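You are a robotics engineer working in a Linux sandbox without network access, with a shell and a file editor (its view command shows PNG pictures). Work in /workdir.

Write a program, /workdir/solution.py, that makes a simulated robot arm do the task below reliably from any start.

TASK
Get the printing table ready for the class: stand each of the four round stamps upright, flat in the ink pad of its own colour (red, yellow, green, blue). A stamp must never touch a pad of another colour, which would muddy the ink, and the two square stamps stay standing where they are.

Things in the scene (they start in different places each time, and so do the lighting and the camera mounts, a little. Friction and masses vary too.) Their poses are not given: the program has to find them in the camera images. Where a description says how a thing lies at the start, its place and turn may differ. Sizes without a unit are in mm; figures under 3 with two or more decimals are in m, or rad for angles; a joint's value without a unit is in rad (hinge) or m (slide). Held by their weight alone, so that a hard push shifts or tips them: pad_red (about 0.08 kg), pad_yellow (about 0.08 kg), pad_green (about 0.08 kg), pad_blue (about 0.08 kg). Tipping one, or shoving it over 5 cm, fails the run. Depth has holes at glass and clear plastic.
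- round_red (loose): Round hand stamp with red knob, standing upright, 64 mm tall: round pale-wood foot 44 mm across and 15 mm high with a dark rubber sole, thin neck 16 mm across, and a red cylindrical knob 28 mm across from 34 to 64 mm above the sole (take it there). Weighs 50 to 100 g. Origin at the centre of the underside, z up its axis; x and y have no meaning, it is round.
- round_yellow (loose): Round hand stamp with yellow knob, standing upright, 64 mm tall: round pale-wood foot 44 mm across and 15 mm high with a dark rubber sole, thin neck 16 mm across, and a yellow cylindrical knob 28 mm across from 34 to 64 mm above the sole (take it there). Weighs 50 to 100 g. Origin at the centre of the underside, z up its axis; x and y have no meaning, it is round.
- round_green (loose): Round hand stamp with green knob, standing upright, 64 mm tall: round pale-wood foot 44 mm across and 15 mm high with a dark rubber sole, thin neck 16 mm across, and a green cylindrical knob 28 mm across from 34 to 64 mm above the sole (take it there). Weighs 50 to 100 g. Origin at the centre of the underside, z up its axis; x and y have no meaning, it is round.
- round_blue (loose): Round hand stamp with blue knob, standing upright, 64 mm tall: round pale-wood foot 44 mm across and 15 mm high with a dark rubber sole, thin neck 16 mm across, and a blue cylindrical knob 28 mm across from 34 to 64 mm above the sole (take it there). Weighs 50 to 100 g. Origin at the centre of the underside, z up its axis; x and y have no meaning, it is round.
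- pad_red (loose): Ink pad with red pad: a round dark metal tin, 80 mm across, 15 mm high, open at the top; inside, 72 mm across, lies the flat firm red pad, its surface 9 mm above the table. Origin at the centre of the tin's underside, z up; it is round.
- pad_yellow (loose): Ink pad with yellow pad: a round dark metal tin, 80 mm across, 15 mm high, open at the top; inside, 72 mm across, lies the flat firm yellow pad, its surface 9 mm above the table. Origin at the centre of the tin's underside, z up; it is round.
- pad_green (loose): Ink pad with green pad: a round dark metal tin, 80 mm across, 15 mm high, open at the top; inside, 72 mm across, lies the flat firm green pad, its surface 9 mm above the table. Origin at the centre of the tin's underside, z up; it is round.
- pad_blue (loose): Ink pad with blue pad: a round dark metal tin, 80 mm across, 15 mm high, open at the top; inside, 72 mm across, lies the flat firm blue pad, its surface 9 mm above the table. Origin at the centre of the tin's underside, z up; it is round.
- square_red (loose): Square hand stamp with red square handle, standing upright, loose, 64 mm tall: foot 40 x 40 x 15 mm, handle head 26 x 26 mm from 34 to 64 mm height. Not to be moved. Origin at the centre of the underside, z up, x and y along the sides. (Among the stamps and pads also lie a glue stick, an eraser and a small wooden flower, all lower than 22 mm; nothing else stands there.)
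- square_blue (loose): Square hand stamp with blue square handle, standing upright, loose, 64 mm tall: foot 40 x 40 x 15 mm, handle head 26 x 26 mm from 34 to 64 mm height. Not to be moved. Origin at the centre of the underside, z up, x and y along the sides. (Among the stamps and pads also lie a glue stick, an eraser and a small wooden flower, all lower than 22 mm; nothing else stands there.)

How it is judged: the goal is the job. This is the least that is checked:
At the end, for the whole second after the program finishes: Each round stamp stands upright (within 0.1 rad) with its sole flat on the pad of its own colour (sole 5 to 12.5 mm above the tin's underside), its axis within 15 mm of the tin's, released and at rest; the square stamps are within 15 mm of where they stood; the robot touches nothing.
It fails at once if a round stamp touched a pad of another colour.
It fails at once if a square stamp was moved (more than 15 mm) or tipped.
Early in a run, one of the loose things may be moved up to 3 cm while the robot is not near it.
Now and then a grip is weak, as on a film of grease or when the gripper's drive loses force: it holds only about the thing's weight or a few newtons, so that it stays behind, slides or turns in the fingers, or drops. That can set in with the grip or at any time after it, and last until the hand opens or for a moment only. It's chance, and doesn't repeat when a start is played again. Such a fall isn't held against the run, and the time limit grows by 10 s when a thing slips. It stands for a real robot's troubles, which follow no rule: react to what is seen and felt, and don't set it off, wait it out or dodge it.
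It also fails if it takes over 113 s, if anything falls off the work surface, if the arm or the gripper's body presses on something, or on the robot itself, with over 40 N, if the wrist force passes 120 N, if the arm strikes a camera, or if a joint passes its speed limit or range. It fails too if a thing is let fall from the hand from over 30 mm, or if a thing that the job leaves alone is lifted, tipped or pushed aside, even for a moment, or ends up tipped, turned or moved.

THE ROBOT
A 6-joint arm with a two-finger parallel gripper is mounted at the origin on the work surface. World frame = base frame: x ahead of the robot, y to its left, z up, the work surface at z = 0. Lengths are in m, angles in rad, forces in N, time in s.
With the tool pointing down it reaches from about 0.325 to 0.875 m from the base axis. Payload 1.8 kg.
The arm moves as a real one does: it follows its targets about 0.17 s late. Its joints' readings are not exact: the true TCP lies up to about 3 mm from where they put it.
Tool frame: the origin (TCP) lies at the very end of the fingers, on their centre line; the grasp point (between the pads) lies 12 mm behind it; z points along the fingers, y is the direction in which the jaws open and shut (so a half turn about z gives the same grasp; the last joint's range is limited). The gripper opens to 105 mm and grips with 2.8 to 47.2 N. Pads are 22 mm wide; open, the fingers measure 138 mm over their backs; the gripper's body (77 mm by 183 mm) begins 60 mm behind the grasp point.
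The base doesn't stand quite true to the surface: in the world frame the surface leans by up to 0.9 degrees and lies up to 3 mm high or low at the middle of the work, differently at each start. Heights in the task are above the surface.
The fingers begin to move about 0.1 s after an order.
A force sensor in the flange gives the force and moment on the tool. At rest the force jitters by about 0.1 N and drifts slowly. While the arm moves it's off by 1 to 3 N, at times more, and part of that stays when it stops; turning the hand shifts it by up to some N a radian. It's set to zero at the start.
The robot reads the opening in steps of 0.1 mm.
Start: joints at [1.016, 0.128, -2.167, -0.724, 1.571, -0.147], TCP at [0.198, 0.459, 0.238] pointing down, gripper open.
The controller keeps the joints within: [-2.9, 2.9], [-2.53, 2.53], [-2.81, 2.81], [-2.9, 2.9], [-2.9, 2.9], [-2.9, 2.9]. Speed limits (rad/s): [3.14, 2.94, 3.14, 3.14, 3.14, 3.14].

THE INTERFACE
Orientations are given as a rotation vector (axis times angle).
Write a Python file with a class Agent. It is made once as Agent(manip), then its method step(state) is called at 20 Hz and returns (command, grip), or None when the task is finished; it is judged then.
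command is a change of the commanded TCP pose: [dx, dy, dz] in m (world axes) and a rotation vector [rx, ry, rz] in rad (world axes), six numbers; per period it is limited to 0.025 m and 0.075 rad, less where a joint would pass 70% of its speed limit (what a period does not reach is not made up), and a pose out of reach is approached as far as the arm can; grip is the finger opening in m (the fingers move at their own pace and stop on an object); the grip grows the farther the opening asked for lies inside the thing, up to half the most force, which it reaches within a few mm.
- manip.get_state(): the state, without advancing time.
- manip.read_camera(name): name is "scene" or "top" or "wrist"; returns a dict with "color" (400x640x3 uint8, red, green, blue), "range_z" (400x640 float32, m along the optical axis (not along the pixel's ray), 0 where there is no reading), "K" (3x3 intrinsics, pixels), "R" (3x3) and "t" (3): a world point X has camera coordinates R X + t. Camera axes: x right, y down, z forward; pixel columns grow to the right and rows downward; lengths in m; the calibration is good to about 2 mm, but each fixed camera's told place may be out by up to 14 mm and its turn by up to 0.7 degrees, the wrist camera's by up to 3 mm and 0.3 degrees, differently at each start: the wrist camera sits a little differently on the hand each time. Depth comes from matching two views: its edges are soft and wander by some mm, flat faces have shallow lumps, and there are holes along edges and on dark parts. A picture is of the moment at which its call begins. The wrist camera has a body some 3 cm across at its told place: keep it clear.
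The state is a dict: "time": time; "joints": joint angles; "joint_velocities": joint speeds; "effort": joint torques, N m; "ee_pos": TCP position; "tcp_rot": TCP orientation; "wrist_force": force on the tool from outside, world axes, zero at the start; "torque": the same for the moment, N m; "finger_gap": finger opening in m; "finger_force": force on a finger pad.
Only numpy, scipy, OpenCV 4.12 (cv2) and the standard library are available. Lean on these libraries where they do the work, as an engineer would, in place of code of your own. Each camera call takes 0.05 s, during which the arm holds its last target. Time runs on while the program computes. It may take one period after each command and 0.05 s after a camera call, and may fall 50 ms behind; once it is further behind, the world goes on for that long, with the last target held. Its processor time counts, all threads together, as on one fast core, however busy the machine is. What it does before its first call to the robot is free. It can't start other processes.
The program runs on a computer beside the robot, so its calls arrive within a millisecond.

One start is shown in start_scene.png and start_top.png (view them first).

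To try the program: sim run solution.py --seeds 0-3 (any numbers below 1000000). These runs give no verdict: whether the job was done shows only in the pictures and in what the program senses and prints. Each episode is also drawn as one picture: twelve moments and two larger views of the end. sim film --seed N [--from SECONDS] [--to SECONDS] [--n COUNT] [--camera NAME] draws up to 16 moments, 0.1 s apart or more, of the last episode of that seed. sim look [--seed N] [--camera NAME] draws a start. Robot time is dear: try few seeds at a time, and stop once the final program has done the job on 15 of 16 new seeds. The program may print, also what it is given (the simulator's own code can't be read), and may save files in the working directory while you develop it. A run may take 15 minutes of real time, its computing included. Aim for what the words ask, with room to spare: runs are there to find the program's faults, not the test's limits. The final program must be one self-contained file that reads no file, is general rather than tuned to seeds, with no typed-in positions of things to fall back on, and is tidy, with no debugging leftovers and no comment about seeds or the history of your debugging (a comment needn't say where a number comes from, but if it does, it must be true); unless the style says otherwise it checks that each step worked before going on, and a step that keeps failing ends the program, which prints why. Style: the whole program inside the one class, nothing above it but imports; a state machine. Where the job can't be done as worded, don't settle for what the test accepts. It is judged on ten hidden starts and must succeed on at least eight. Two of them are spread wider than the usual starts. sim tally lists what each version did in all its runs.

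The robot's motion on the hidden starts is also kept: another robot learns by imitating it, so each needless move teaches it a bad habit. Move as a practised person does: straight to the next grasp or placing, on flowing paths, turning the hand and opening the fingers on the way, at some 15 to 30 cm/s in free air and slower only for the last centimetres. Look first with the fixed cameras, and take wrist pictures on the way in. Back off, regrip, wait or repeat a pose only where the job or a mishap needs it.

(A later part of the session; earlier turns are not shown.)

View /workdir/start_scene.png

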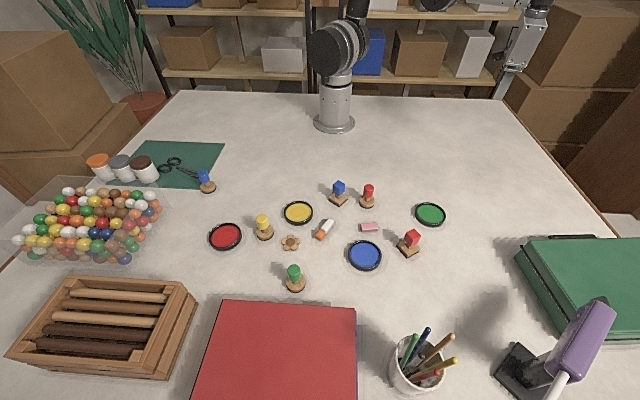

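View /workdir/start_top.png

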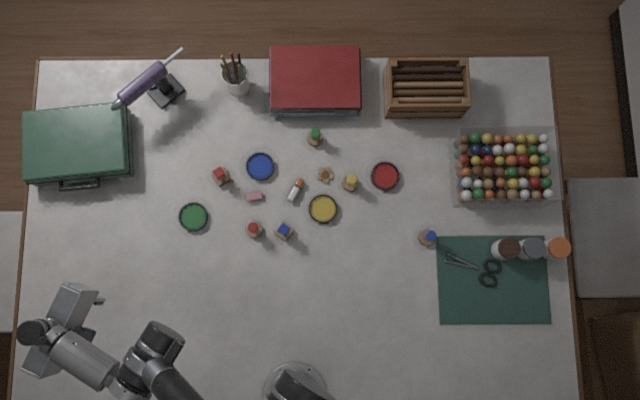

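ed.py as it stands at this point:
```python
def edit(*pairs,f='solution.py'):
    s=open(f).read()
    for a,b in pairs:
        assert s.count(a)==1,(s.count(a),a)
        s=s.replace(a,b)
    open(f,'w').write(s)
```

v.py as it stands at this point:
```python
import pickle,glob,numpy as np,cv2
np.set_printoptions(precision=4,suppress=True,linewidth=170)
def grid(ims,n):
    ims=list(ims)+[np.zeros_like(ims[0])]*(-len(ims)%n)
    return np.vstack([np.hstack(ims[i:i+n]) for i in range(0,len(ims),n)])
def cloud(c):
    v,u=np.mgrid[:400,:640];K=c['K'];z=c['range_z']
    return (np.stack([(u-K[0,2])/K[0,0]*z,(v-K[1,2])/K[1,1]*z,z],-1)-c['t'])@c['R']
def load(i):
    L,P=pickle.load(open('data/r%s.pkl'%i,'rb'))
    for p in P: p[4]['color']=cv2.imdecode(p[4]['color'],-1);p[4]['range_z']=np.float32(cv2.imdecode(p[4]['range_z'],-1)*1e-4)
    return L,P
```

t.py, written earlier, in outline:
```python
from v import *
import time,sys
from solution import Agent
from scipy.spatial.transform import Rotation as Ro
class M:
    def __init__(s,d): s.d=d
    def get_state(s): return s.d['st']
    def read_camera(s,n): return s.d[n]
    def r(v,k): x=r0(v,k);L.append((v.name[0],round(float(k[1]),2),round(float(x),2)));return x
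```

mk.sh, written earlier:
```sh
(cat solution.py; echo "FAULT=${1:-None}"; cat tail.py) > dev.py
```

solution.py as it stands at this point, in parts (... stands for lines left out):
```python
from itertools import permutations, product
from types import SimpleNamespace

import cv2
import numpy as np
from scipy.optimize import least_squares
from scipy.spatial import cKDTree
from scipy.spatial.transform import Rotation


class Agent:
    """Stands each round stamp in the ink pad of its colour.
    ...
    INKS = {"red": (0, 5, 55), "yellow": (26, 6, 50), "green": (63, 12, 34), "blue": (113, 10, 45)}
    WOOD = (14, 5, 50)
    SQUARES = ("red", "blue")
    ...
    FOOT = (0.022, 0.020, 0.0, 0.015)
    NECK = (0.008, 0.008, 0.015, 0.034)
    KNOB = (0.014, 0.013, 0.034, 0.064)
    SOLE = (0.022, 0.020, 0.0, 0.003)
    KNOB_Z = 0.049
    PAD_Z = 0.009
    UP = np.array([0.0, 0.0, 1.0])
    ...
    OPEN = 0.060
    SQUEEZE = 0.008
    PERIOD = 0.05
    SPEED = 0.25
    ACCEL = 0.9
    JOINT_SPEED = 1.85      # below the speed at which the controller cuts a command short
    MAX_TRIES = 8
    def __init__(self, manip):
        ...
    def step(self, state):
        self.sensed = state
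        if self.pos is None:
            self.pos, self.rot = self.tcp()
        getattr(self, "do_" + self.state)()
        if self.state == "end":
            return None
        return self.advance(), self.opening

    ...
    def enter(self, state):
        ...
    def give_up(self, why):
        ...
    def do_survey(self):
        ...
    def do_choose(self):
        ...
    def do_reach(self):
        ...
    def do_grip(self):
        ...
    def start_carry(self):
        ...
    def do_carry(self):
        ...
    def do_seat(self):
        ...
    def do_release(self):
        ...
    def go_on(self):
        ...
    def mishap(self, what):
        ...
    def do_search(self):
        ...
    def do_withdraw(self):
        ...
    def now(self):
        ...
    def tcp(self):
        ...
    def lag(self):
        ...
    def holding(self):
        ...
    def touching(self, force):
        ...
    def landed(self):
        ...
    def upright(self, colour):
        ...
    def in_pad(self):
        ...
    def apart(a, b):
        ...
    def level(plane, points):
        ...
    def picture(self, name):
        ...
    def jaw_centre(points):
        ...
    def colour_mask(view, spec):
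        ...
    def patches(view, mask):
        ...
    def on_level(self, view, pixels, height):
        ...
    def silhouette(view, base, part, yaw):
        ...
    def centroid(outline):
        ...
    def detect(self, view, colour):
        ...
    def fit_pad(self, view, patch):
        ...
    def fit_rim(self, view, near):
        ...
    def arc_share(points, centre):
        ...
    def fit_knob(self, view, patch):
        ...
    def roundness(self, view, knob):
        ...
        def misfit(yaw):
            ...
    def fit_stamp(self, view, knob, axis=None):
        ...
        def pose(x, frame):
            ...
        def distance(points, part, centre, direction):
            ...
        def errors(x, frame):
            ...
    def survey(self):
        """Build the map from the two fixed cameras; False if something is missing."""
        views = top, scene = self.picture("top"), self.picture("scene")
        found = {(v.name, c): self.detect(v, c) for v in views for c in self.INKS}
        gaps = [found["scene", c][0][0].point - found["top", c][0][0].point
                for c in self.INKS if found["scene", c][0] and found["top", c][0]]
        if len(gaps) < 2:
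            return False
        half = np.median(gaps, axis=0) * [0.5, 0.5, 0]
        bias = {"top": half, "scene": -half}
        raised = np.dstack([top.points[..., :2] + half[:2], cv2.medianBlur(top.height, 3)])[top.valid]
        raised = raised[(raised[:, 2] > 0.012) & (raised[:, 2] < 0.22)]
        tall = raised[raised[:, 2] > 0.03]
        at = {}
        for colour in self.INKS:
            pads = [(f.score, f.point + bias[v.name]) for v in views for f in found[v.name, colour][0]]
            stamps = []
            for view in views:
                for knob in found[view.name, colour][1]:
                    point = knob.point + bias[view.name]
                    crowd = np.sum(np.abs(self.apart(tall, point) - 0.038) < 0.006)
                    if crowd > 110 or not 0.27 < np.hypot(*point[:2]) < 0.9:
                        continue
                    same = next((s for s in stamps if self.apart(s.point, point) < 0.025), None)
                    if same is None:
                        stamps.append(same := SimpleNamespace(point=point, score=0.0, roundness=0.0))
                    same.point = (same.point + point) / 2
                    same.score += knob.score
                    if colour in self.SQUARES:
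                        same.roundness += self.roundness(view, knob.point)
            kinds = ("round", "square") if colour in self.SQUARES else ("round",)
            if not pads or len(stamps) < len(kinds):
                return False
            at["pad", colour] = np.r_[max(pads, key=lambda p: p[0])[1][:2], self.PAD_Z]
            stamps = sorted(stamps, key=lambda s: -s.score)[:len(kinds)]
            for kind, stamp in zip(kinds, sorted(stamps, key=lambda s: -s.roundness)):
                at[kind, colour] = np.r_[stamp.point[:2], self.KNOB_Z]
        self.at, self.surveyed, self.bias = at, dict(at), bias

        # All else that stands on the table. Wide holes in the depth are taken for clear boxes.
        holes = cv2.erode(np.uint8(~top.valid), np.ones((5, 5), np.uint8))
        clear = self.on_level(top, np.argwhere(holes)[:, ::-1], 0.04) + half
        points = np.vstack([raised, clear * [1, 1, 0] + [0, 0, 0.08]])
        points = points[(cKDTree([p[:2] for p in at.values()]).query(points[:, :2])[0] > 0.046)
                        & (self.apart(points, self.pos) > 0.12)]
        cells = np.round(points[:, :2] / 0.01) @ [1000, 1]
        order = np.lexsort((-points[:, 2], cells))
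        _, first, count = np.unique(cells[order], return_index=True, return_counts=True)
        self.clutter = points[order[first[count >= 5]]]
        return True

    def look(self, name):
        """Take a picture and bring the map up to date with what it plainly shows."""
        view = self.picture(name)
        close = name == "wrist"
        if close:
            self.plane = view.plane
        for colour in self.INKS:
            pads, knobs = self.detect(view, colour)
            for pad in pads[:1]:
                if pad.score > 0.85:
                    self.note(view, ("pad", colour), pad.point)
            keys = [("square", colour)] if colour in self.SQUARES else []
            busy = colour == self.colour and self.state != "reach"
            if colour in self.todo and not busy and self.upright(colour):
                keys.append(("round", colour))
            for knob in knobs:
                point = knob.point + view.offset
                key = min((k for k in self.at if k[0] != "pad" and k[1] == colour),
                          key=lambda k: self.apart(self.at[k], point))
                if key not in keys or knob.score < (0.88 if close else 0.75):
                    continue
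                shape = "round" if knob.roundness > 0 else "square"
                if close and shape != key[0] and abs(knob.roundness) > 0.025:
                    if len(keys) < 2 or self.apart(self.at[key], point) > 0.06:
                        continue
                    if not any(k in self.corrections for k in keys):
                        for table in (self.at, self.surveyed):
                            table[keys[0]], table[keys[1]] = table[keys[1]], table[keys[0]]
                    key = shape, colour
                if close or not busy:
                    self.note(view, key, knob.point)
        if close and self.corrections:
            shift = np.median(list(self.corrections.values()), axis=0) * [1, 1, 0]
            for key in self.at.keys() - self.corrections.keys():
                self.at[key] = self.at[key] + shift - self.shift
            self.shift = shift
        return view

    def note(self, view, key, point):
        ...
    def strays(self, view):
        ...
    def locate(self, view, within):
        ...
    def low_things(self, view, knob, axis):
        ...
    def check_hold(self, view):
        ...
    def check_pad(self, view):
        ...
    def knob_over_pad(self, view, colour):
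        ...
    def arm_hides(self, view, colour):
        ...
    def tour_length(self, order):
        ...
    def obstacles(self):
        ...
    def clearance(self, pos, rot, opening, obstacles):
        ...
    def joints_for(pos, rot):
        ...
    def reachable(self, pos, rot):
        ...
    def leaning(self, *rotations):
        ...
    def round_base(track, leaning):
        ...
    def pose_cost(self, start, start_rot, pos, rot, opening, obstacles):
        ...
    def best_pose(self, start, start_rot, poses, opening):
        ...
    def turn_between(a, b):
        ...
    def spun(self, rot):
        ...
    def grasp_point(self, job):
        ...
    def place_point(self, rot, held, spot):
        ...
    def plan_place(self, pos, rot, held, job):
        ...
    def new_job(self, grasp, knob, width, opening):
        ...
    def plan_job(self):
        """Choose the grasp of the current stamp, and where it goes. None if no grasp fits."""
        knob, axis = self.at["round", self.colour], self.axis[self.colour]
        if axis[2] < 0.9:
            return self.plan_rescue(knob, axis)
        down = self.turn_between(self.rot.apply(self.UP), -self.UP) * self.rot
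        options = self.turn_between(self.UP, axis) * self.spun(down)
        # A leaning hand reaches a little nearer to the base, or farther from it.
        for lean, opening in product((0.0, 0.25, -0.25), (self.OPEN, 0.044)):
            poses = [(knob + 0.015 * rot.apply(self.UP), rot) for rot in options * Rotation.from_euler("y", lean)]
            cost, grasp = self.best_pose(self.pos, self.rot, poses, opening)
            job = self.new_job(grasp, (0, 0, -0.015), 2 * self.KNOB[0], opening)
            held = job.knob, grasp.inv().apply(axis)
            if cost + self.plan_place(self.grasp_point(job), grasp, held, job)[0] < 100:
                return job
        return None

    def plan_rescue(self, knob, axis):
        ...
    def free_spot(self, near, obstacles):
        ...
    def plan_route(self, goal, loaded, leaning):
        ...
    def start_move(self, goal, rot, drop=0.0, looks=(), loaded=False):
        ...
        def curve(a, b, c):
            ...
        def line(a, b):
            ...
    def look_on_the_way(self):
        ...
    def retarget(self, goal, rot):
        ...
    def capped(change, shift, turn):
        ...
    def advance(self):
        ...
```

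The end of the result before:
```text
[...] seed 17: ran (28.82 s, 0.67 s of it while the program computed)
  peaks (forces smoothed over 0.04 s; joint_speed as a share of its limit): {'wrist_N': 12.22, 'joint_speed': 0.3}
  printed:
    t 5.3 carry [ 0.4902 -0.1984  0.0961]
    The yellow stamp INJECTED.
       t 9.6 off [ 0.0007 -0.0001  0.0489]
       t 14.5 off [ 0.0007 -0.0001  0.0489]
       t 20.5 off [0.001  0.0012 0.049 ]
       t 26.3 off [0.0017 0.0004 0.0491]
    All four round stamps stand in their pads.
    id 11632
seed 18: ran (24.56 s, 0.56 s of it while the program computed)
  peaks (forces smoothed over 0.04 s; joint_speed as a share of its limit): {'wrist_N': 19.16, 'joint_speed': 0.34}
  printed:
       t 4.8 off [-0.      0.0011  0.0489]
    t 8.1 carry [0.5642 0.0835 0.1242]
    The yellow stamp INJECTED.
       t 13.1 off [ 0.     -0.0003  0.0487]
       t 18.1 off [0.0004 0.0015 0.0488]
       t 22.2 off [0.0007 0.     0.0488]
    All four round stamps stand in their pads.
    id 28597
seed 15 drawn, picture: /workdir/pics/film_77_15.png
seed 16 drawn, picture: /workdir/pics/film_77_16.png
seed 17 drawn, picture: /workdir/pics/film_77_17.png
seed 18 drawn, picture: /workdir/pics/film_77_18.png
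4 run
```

```bash
cd /workdir; python3 - <<'E'
from ed import edit
edit(('''        if self.state == "end":
            return None
''','''        if self.state in ("reach", "carry") and self.move.waited > 5.0:
            self.give_up("the arm does not get to where it is sent")
        if self.state == "end":
            return None
'''))
E
sh mk.sh; cat >> dev.py <<'E'
    def advance(s):
        c=super().advance()
        if s.state=='carry' and s.move.s>.08 and not s.fn: s.fn=1; c=c*.5+[.012,0,0,0,0,0]
        return c
E
sim run dev.py --seeds 19; awk 'length>120' solution.py; md5sum solution.py; sim run solution.py --seeds 5000-5015 | grep -v -e 'stamp stands' -e drawn -e printed
```

```text
seed 19: ran (23.14 s, 0.54 s of it while the program computed)
  peaks (forces smoothed over 0.04 s; joint_speed as a share of its limit): {'wrist_N': 11.68, 'joint_speed': 0.3}
  printed:
       t 4.7 off [0.0082 0.0055 0.049 ]
    The green stamp stands in its pad.
       t 10.7 off [0.0077 0.0045 0.0489]
    The blue stamp stands in its pad.
       t 16.1 off [0.0075 0.0037 0.049 ]
    The yellow stamp stands in its pad.
       t 20.8 off [0.0074 0.0034 0.049 ]
    The red stamp stands in its pad.
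    All four round stamps stand in their pads.
    id 20683
seed 19 drawn, picture: /workdir/pics/film_78_19.png
1 run
4a2fdc54fa6066e84b45af5e834c87e0  solution.py
seed 5000: ran (24.47 s, 0.12 s of it while the program computed)
  peaks (forces smoothed over 0.04 s; joint_speed as a share of its limit): {'wrist_N': 16.94, 'joint_speed': 0.35}
    All four round stamps stand in their pads.
seed 5001: ran (21.99 s, 0.09 s of it while the program computed)
  peaks (forces smoothed over 0.04 s; joint_speed as a share of its limit): {'wrist_N': 16.18, 'joint_speed': 0.35}
    All four round stamps stand in their pads.
seed 5002: ran (20.92 s, 0.07 s of it while the program computed)
  peaks (forces smoothed over 0.04 s; joint_speed as a share of its limit): {'wrist_N': 19.33, 'joint_speed': 0.31}
    All four round stamps stand in their pads.
seed 5003: ran (24.64 s, 0.09 s of it while the program computed)
  peaks (forces smoothed over 0.04 s; joint_speed as a share of its limit): {'wrist_N': 18.14, 'joint_speed': 0.35}
    All four round stamps stand in their pads.
seed 5004: ran (23.67 s, 0.07 s of it while the program computed)
  peaks (forces smoothed over 0.04 s; joint_speed as a share of its limit): {'wrist_N': 19.07, 'joint_speed': 0.32}
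    All four round stamps stand in their pads.
seed 5005: ran (21.25 s, 0.1 s of it while the program computed)
  peaks (forces smoothed over 0.04 s; joint_speed as a share of its limit): {'wrist_N': 15.56, 'joint_speed': 0.36}
    All four round stamps stand in their pads.
seed 5006: ran (22.12 s, 0.07 s of it while the program computed)
  peaks (forces smoothed over 0.04 s; joint_speed as a share of its limit): {'wrist_N': 14.88, 'joint_speed': 0.37}
    All four round stamps stand in their pads.
seed 5007: ran (26.74 s, 0.09 s of it while the program computed)
  peaks (forces smoothed over 0.04 s; joint_speed as a share of its limit): {'wrist_N': 22.48, 'joint_speed': 0.32}
    The green stamp could not be reached: the fingers met something.
    All four round stamps stand in their pads.
seed 5008: ran (20.4 s, 0.1 s of it while the program computed)
  peaks (forces smoothed over 0.04 s; joint_speed as a share of its limit): {'wrist_N': 21.49, 'joint_speed': 0.32}
    All four round stamps stand in their pads.
seed 5009: ran (23.6 s, 0.1 s of it while the program computed)
  peaks (forces smoothed over 0.04 s; joint_speed as a share of its limit): {'wrist_N': 18.62, 'joint_speed': 0.31}
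    All four round stamps stand in their pads.
seed 5010: ran (23.03 s, 0.13 s of it while the program computed)
  peaks (forces smoothed over 0.04 s; joint_speed as a share of its limit): {'wrist_N': 18.11, 'joint_speed': 0.34}
    All four round stamps stand in their pads.
seed 5011: ran (20.79 s, 0.09 s of it while the program computed)
  peaks (forces smoothed over 0.04 s; joint_speed as a share of its limit): {'wrist_N': 12.45, 'joint_speed': 0.37}
    All four round stamps stand in their pads.
seed 5012: ran (23.59 s, 0.09 s of it while the program computed)
  peaks (forces smoothed over 0.04 s; joint_speed as a share of its limit): {'wrist_N': 15.12, 'joint_speed': 0.39}
    All four round stamps stand in their pads.
seed 5013: ran (24.41 s, 0.06 s of it while the program computed)
  peaks (forces smoothed over 0.04 s; joint_speed as a share of its limit): {'wrist_N': 13.74, 'joint_speed': 0.29}
    All four round stamps stand in their pads.
seed 5014: ran (21.17 s, 0.07 s of it while the program computed)
  peaks (forces smoothed over 0.04 s; joint_speed as a share of its limit): {'wrist_N': 18.9, 'joint_speed': 0.3}
    All four round stamps stand in their pads.
seed 5015: ran (21.43 s, 0.08 s of it while the program computed)
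  peaks (forces smoothed over 0.04 s; joint_speed as a share of its limit): {'wrist_N': 13.9, 'joint_speed': 0.31}
    All four round stamps stand in their pads.
16 run
```

```bash
cd /workdir; cat > ends.py <<'E'
from v import *
import sys,os
ims=[]
for s in range(int(sys.argv[1]),int(sys.argv[1])+16):
    im=cv2.imread(max(glob.glob('pics/film_*_%d.png'%s),key=os.path.getmtime))
    a=cv2.resize(im[70:175,60:230],(340,210));b=cv2.resize(im[520:625,960:1130],(340,210));c=cv2.resize(im[790:945,745:1045],(406,210))
    ims.append(cv2.putText(np.hstack([a,b,c]),str(s),(2,16),0,.6,(0,0,0),2))
cv2.imwrite('b.png',grid(ims,2))
E
python3 ends.py 5000; cp pics/film_*_5007.png c.png; rm data/r*; sh mk.sh; sim run dev.py --seeds 5007; cut -c1-170 data/r*.txt | grep -B8 -A6 'search'
```

View /workdir/b.png

```text
seed 5007: ran (27.32 s, 0.62 s of it while the program computed)
  peaks (forces smoothed over 0.04 s; joint_speed as a share of its limit): {'wrist_N': 19.86, 'joint_speed': 0.32}
  printed:
       t 5.7 off [0.0008 0.0017 0.049 ]
    The yellow stamp stands in its pad.
       t 11.1 off [ 0.0003 -0.      0.0488]
    The blue stamp stands in its pad.
       t 15.5 off [0.     0.0014 0.0489]
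    The red stamp stands in its pad.
    t 17.3 reach [ 0.5772 -0.3986  0.0388]
    The green stamp could not be reached: the fingers met something.
       t 24.8 off [0.0002 0.0007 0.049 ]
    The green stamp stands in its pad.
    All four round stamps stand in their pads.
    id 01073
seed 5007 drawn, picture: /workdir/pics/film_95_5007.png
1 run
13.98   hold [-0.0005 -0.0001 -0.0138  0.0031  0.0017 -1.    ] [-0.0007  0.     -0.0136] pad [ 0.5598 -0.2047  0.0065]
14.38   hold [-0.0004  0.0001 -0.0138  0.0031  0.0081 -1.    ] [-0.0007  0.     -0.0136] pad [ 0.5594 -0.2027  0.0071]
14.68 -> seat red [ 0.5583 -0.2013  0.0521] gap 0.0275 fz -0.9  
15.13 -> release red [ 0.5604 -0.202   0.0428] gap 0.0275 fz 6.7  dz -0.0002
15.48   locate True [ 0.5612 -0.203   0.0567] d [0.0021 0.0001 0.0023] [0. 0. 1.] ('off', array([0.    , 0.0014, 0.0489]))
15.48 -> reach green [ 0.5614 -0.2025  0.0424] gap 0.0393 fz -0.6 (None, None, 0.06, array([ 0.   ,  0.   , -0.015]), array([ 0.,  0., -1.])) 
16.48   locate True [ 0.5787 -0.3991  0.0478] d [ 0.004   0.0024 -0.0012] [0. 0. 1.] 
16.78   locate True [ 0.5779 -0.3998  0.0483] d [ 0.0001  0.0005 -0.    ] [0. 0. 1.] 
17.28 -> search green [ 0.5772 -0.3986  0.0388] gap 0.0600 fz 16.7  
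17.98   locate True [ 0.578  -0.3998  0.0486] d [ 0.0001 -0.0001  0.0002] [0. 0. 1.] 
18.33   locate True [ 0.5783 -0.3998  0.0485] d [ 0.0003  0.0001 -0.    ] [0. 0. 1.] 
18.33 -> reach green [ 0.5773 -0.3994  0.109 ] gap 0.0600 fz -1.4 (None, None, 0.06, array([ 0.   ,  0.   , -0.015]), array([ 0., -0., -1.])) 
18.43   locate True [ 0.5779 -0.3999  0.0486] d [-0.      0.0003 -0.    ] [0. 0. 1.] 
18.53   locate True [ 0.5781 -0.4     0.0486] d [ 0.0002  0.0002 -0.    ] [0. 0. 1.] 
19.48 -> grip green [ 0.58   -0.4017  0.0387] gap 0.0600 fz 5.5
```

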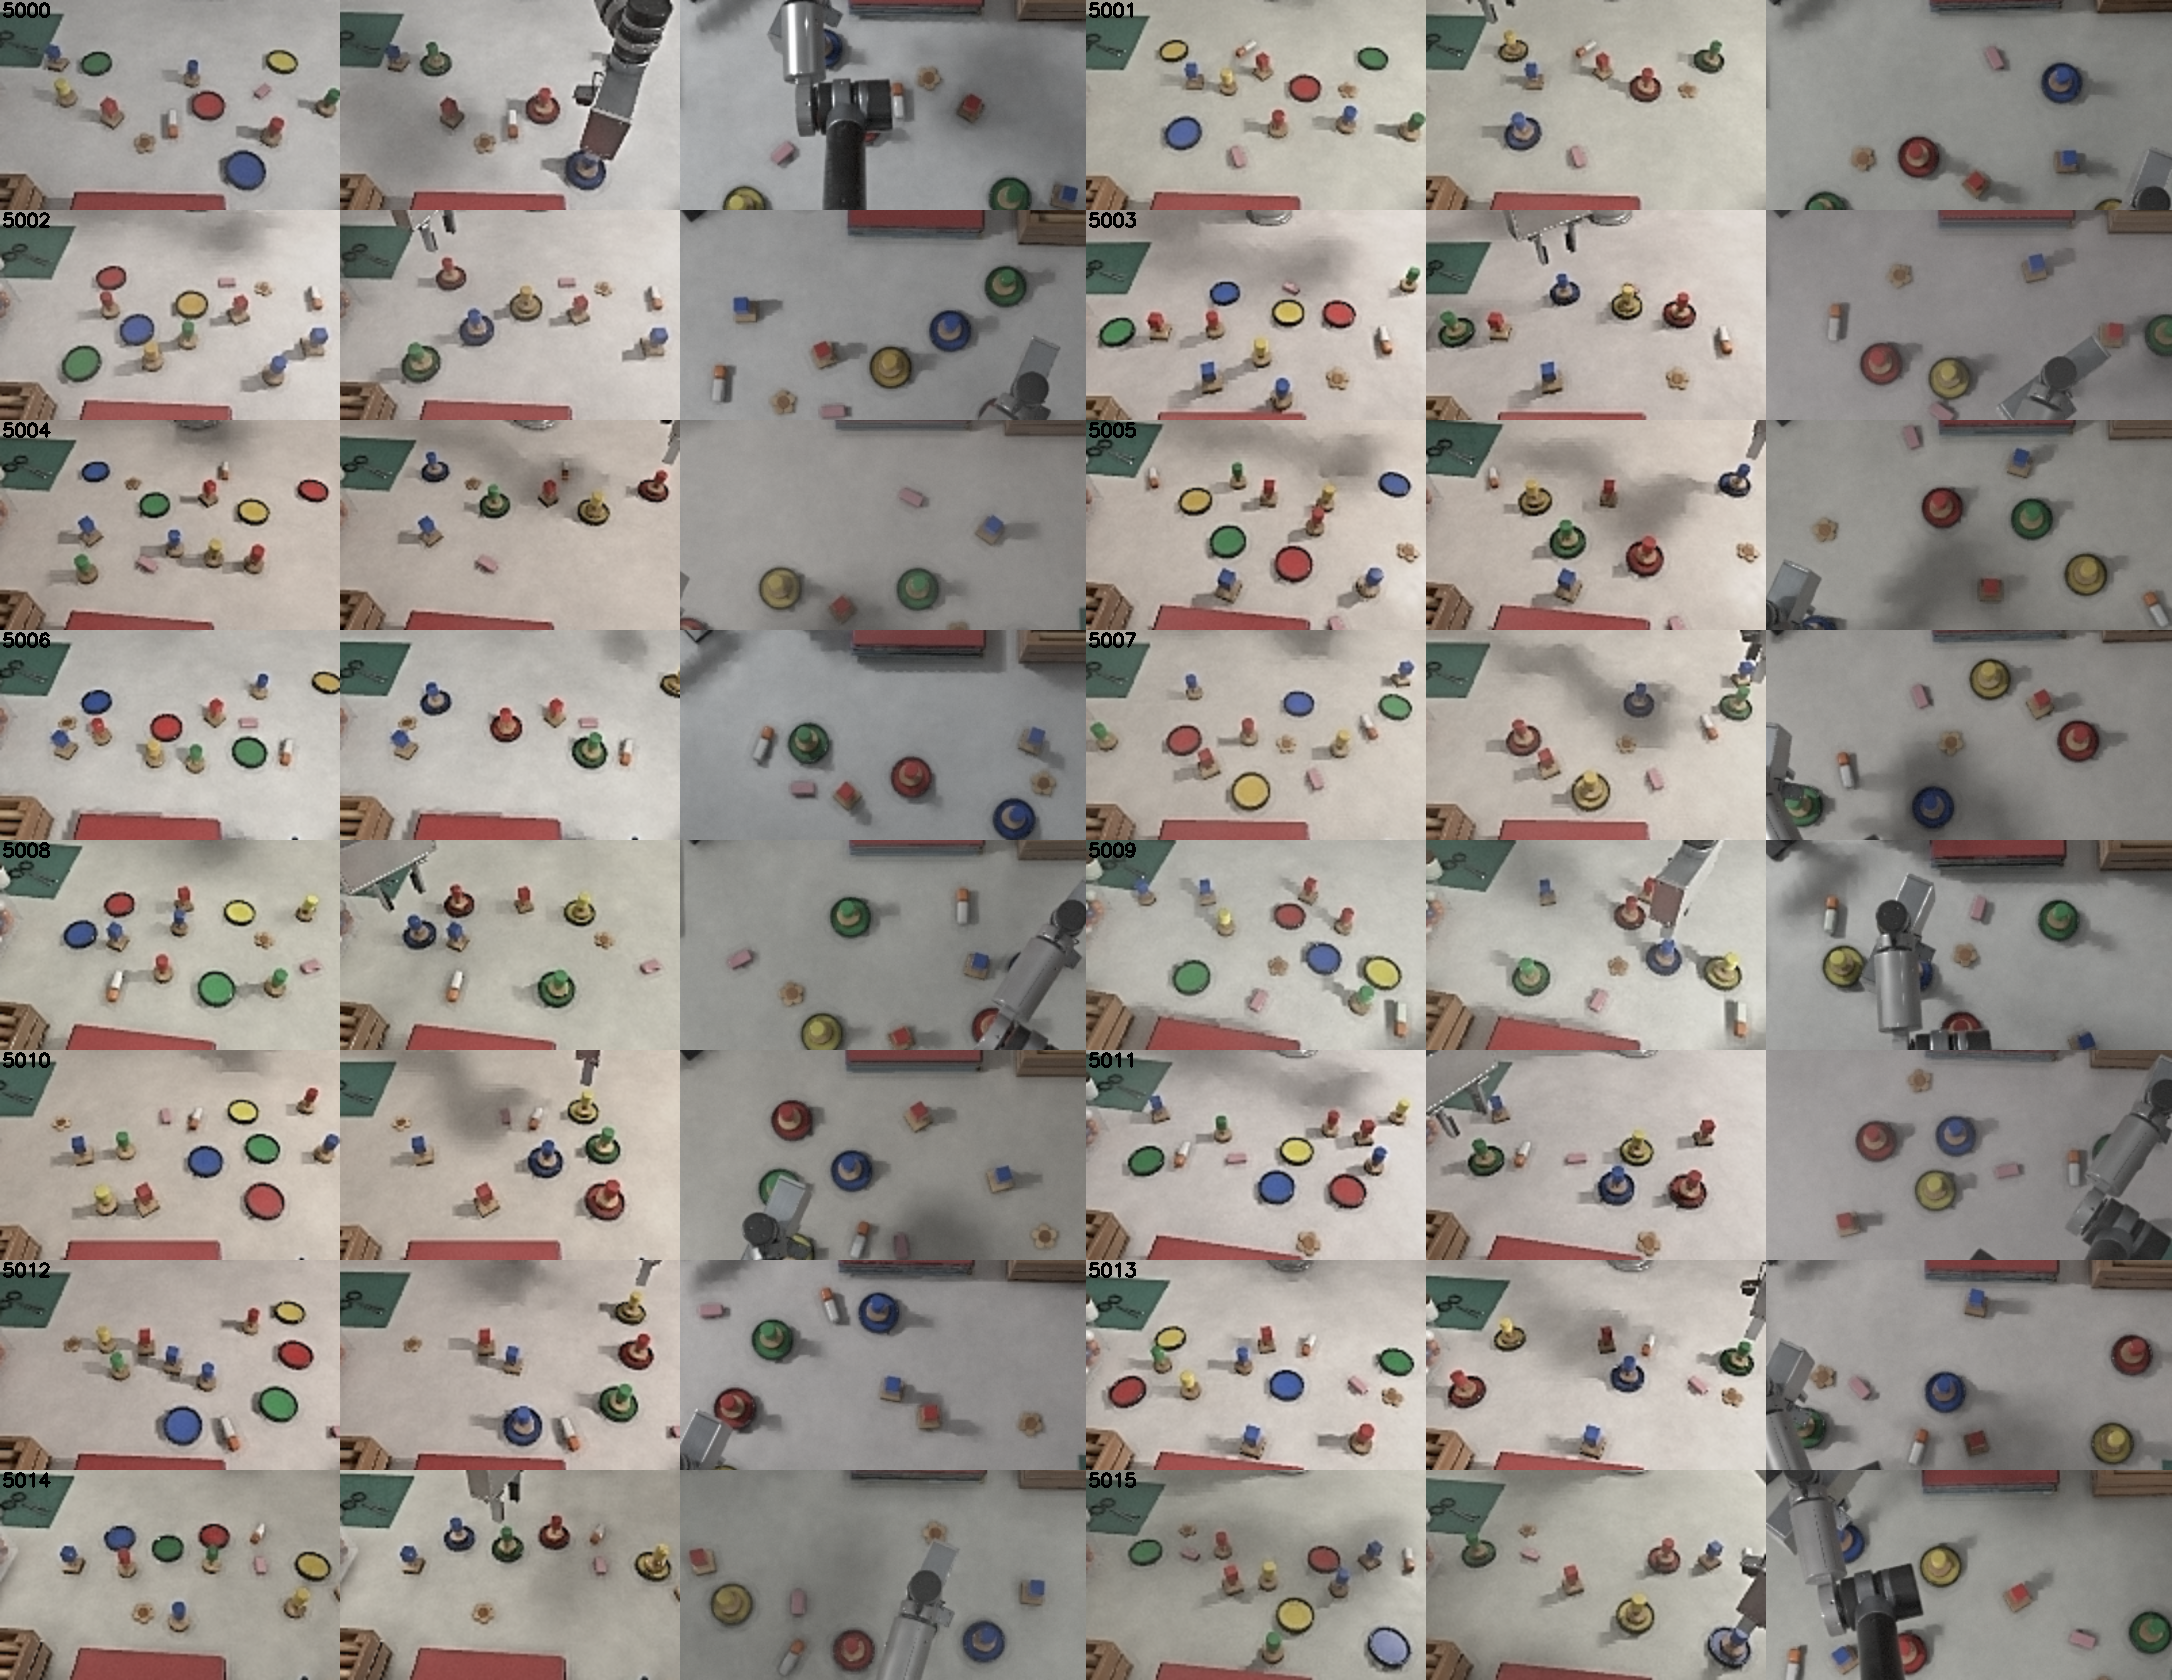

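```bash
cd /workdir; python3 - <<'E'
from ed import edit
s=open('solution.py').read()
def span(a,b): i=s.index(a); return s[i:s.index(b,i)]
edit((span('        # All else that stands','        points = points[(cKDTree'),
'''        # All else that stands on the table, as the highest point in each square centimetre.
        points = np.vstack([raised, self.clear_things(top, scene)])
'''),
('''    def look(self, name):''','''    def clear_things(self, top, scene):
        """Points that lie in wide depth holes of both fixed cameras, with z as height above the table."""
        holes = [cv2.morphologyEx(np.uint8(~view.valid), cv2.MORPH_OPEN, np.ones((5, 5), np.uint8))
                 for view in (top, scene)]
        pixels, found = np.argwhere(holes[0])[:, ::-1], []
        for height in np.arange(0.02, 0.2, 0.01):
            points = self.on_level(top, pixels, height) + self.bias["top"]
            other = points - self.bias["scene"]
            other[:, 2] = self.level(scene.plane, other) + height
            u, v, w = scene.project @ (other - scene.eye).T
            points[:, 2] = height + 0.005
            found.append(points[map_coordinates(holes[1], [v / w, u / w], order=0) > 0])
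        return np.vstack(found)

    def look(self, name):'''),
('from scipy.optimize','from scipy.ndimage import map_coordinates\nfrom scipy.optimize'),
(span('        # A leaning hand reaches','            held = job.knob, grasp'),
'''        # A leaning hand reaches a little nearer to the base; a shallow grasp keeps the body higher.
        for lean, depth, opening in product((0.0, 0.25, -0.25), (0.015, 0.003), (self.OPEN, 0.044)):
            poses = [(knob + depth * rot.apply(self.UP), rot) for rot in options * Rotation.from_euler("y", lean)]
            cost, grasp = self.best_pose(self.pos, self.rot, poses, opening)
            job = self.new_job(grasp, (0, 0, -depth), 2 * self.KNOB[0], opening)
'''))
E
cat > t11.py <<'E'
from t import *
ims=[]
for f in sorted(glob.glob('data/s_*')):
    d=pickle.load(open(f,'rb'));a=Agent(M(d));t=time.process_time();a.step(d['st']);t=time.process_time()-t;c=a.clutter
    w=c[(c[:,0]>.56)&(c[:,0]<.70)&(c[:,1]<-.38)&(c[:,1]>-.56)&(c[:,2]>.03)];h=w[w[:,2]>.1]
    print(a.state,'%.2f'%t,'edge %.3f tall edge %.3f'%(w[:,1].max(),h[:,1].max(initial=-1)),'top along wall',[round(float(w[(abs(w[:,0]-x)<.02)&(w[:,1]>w[:,1].max()-.03),2].max(initial=0)),3) for x in(.58,.63,.68)])
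    im=np.zeros((110,170),'u1');ok=(c[:,0]>0)&(c[:,0]<1.09)&(abs(c[:,1])<.84);im[109-np.int32(c[ok,0]*100+.5),np.int32(85.5-c[ok,1]*100)]=c[ok,2]*1150
    ims.append(cv2.resize(cv2.applyColorMap(im,cv2.COLORMAP_TURBO),None,fx=3,fy=3,interpolation=0))
cv2.imwrite('a.png',grid(ims[:9],3))
E
python3 t11.py
```

View /workdir/a.png

```text
reach 0.46 edge -0.389 tall edge -0.389 top along wall [0.195, 0.165, 0.145]
reach 0.95 edge -0.381 tall edge -0.381 top along wall [0.195, 0.195, 0.145]
reach 0.59 edge -0.388 tall edge -0.388 top along wall [0.195, 0.165, 0.145]
reach 0.63 edge -0.385 tall edge -0.385 top along wall [0.195, 0.195, 0.155]
reach 0.68 edge -0.388 tall edge -0.388 top along wall [0.195, 0.195, 0.145]
reach 0.65 edge -0.385 tall edge -0.385 top along wall [0.195, 0.195, 0.135]
reach 0.58 edge -0.387 tall edge -0.387 top along wall [0.195, 0.195, 0.155]
reach 0.69 edge -0.386 tall edge -0.386 top along wall [0.195, 0.195, 0.145]
reach 0.56 edge -0.380 tall edge -0.380 top along wall [0.195, 0.165, 0.145]
reach 0.64 edge -0.397 tall edge -0.397 top along wall [0.195, 0.195, 0.145]
reach 0.61 edge -0.381 tall edge -0.381 top along wall [0.195, 0.195, 0.145]
reach 0.84 edge -0.385 tall edge -0.385 top along wall [0.195, 0.195, 0.155]
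reach 0.72 edge -0.386 tall edge -0.386 top along wall [0.195, 0.195, 0.145]
reach 0.70 edge -0.381 tall edge -0.381 top along wall [0.195, 0.195, 0.145]
reach 0.46 edge -0.397 tall edge -0.397 top along wall [0.195, 0.155, 0.135]
reach 0.70 edge -0.395 tall edge -0.395 top along wall [0.195, 0.195, 0.145]
reach 0.56 edge -0.388 tall edge -0.388 top along wall [0.195, 0.195, 0.135]
reach 0.66 edge -0.381 tall edge -0.381 top along wall [0.195, 0.175, 0.155]
reach 0.54 edge -0.386 tall edge -0.386 top along wall [0.195, 0.155, 0.0]
reach 0.45 edge -0.389 tall edge -0.389 top along wall [0.195, 0.165, 0.0]
reach 0.65 edge -0.382 tall edge -0.382 top along wall [0.195, 0.195, 0.145]
reach 0.63 edge -0.381 tall edge -0.381 top along wall [0.195, 0.195, 0.145]
reach 0.60 edge -0.382 tall edge -0.382 top along wall [0.195, 0.165, 0.0]
reach 0.52 edge -0.389 tall edge -0.389 top along wall [0.195, 0.195, 0.145]
reach 0.62 edge -0.382 tall edge -0.382 top along wall [0.195, 0.195, 0.135]
reach 0.62 edge -0.385 tall edge -0.385 top along wall [0.195, 0.195, 0.0]
reach 0.64 edge -0.385 tall edge -0.385 top along wall [0.195, 0.195, 0.0]
reach 0.44 edge -0.383 tall edge -0.383 top along wall [0.195, 0.195, 0.145]
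reach 0.60 edge -0.388 tall edge -0.388 top along wall [0.195, 0.195, 0.155]
reach 0.64 edge -0.387 tall edge -0.387 top along wall [0.195, 0.155, 0.0]
reach 0.64 edge -0.386 tall edge -0.386 top along wall [0.195, 0.165, 0.0]
reach 0.69 edge -0.380 tall edge -0.380 top along wall [0.195, 0.195, 0.155]
reach 0.57 edge -0.380 tall edge -0.380 top along wall [0.185, 0.195, 0.165]
reach 0.61 edge -0.386 tall edge -0.386 top along wall [0.195, 0.165, 0.0]
reach 0.56 edge -0.385 tall edge -0.385 top along wall [0.195, 0.195, 0.145]
reach 0.45 edge -0.386 tall edge -0.386 top along wall [0.195, 0.165, 0.145]
reach 0.64 edge -0.381 tall edge -0.381 top along wall [0.195, 0.195, 0.155]
reach 0.58 edge -0.388 tall edge -0.388 top along wall [0.195, 0.165, 0.145]
reach 0.61 edge -0.386 tall edge -0.386 top along wall [0.195, 0.195, 0.135]
reach 0.58 edge -0.386 tall edge -0.386 top along wall [0.195, 0.195, 0.145]
```

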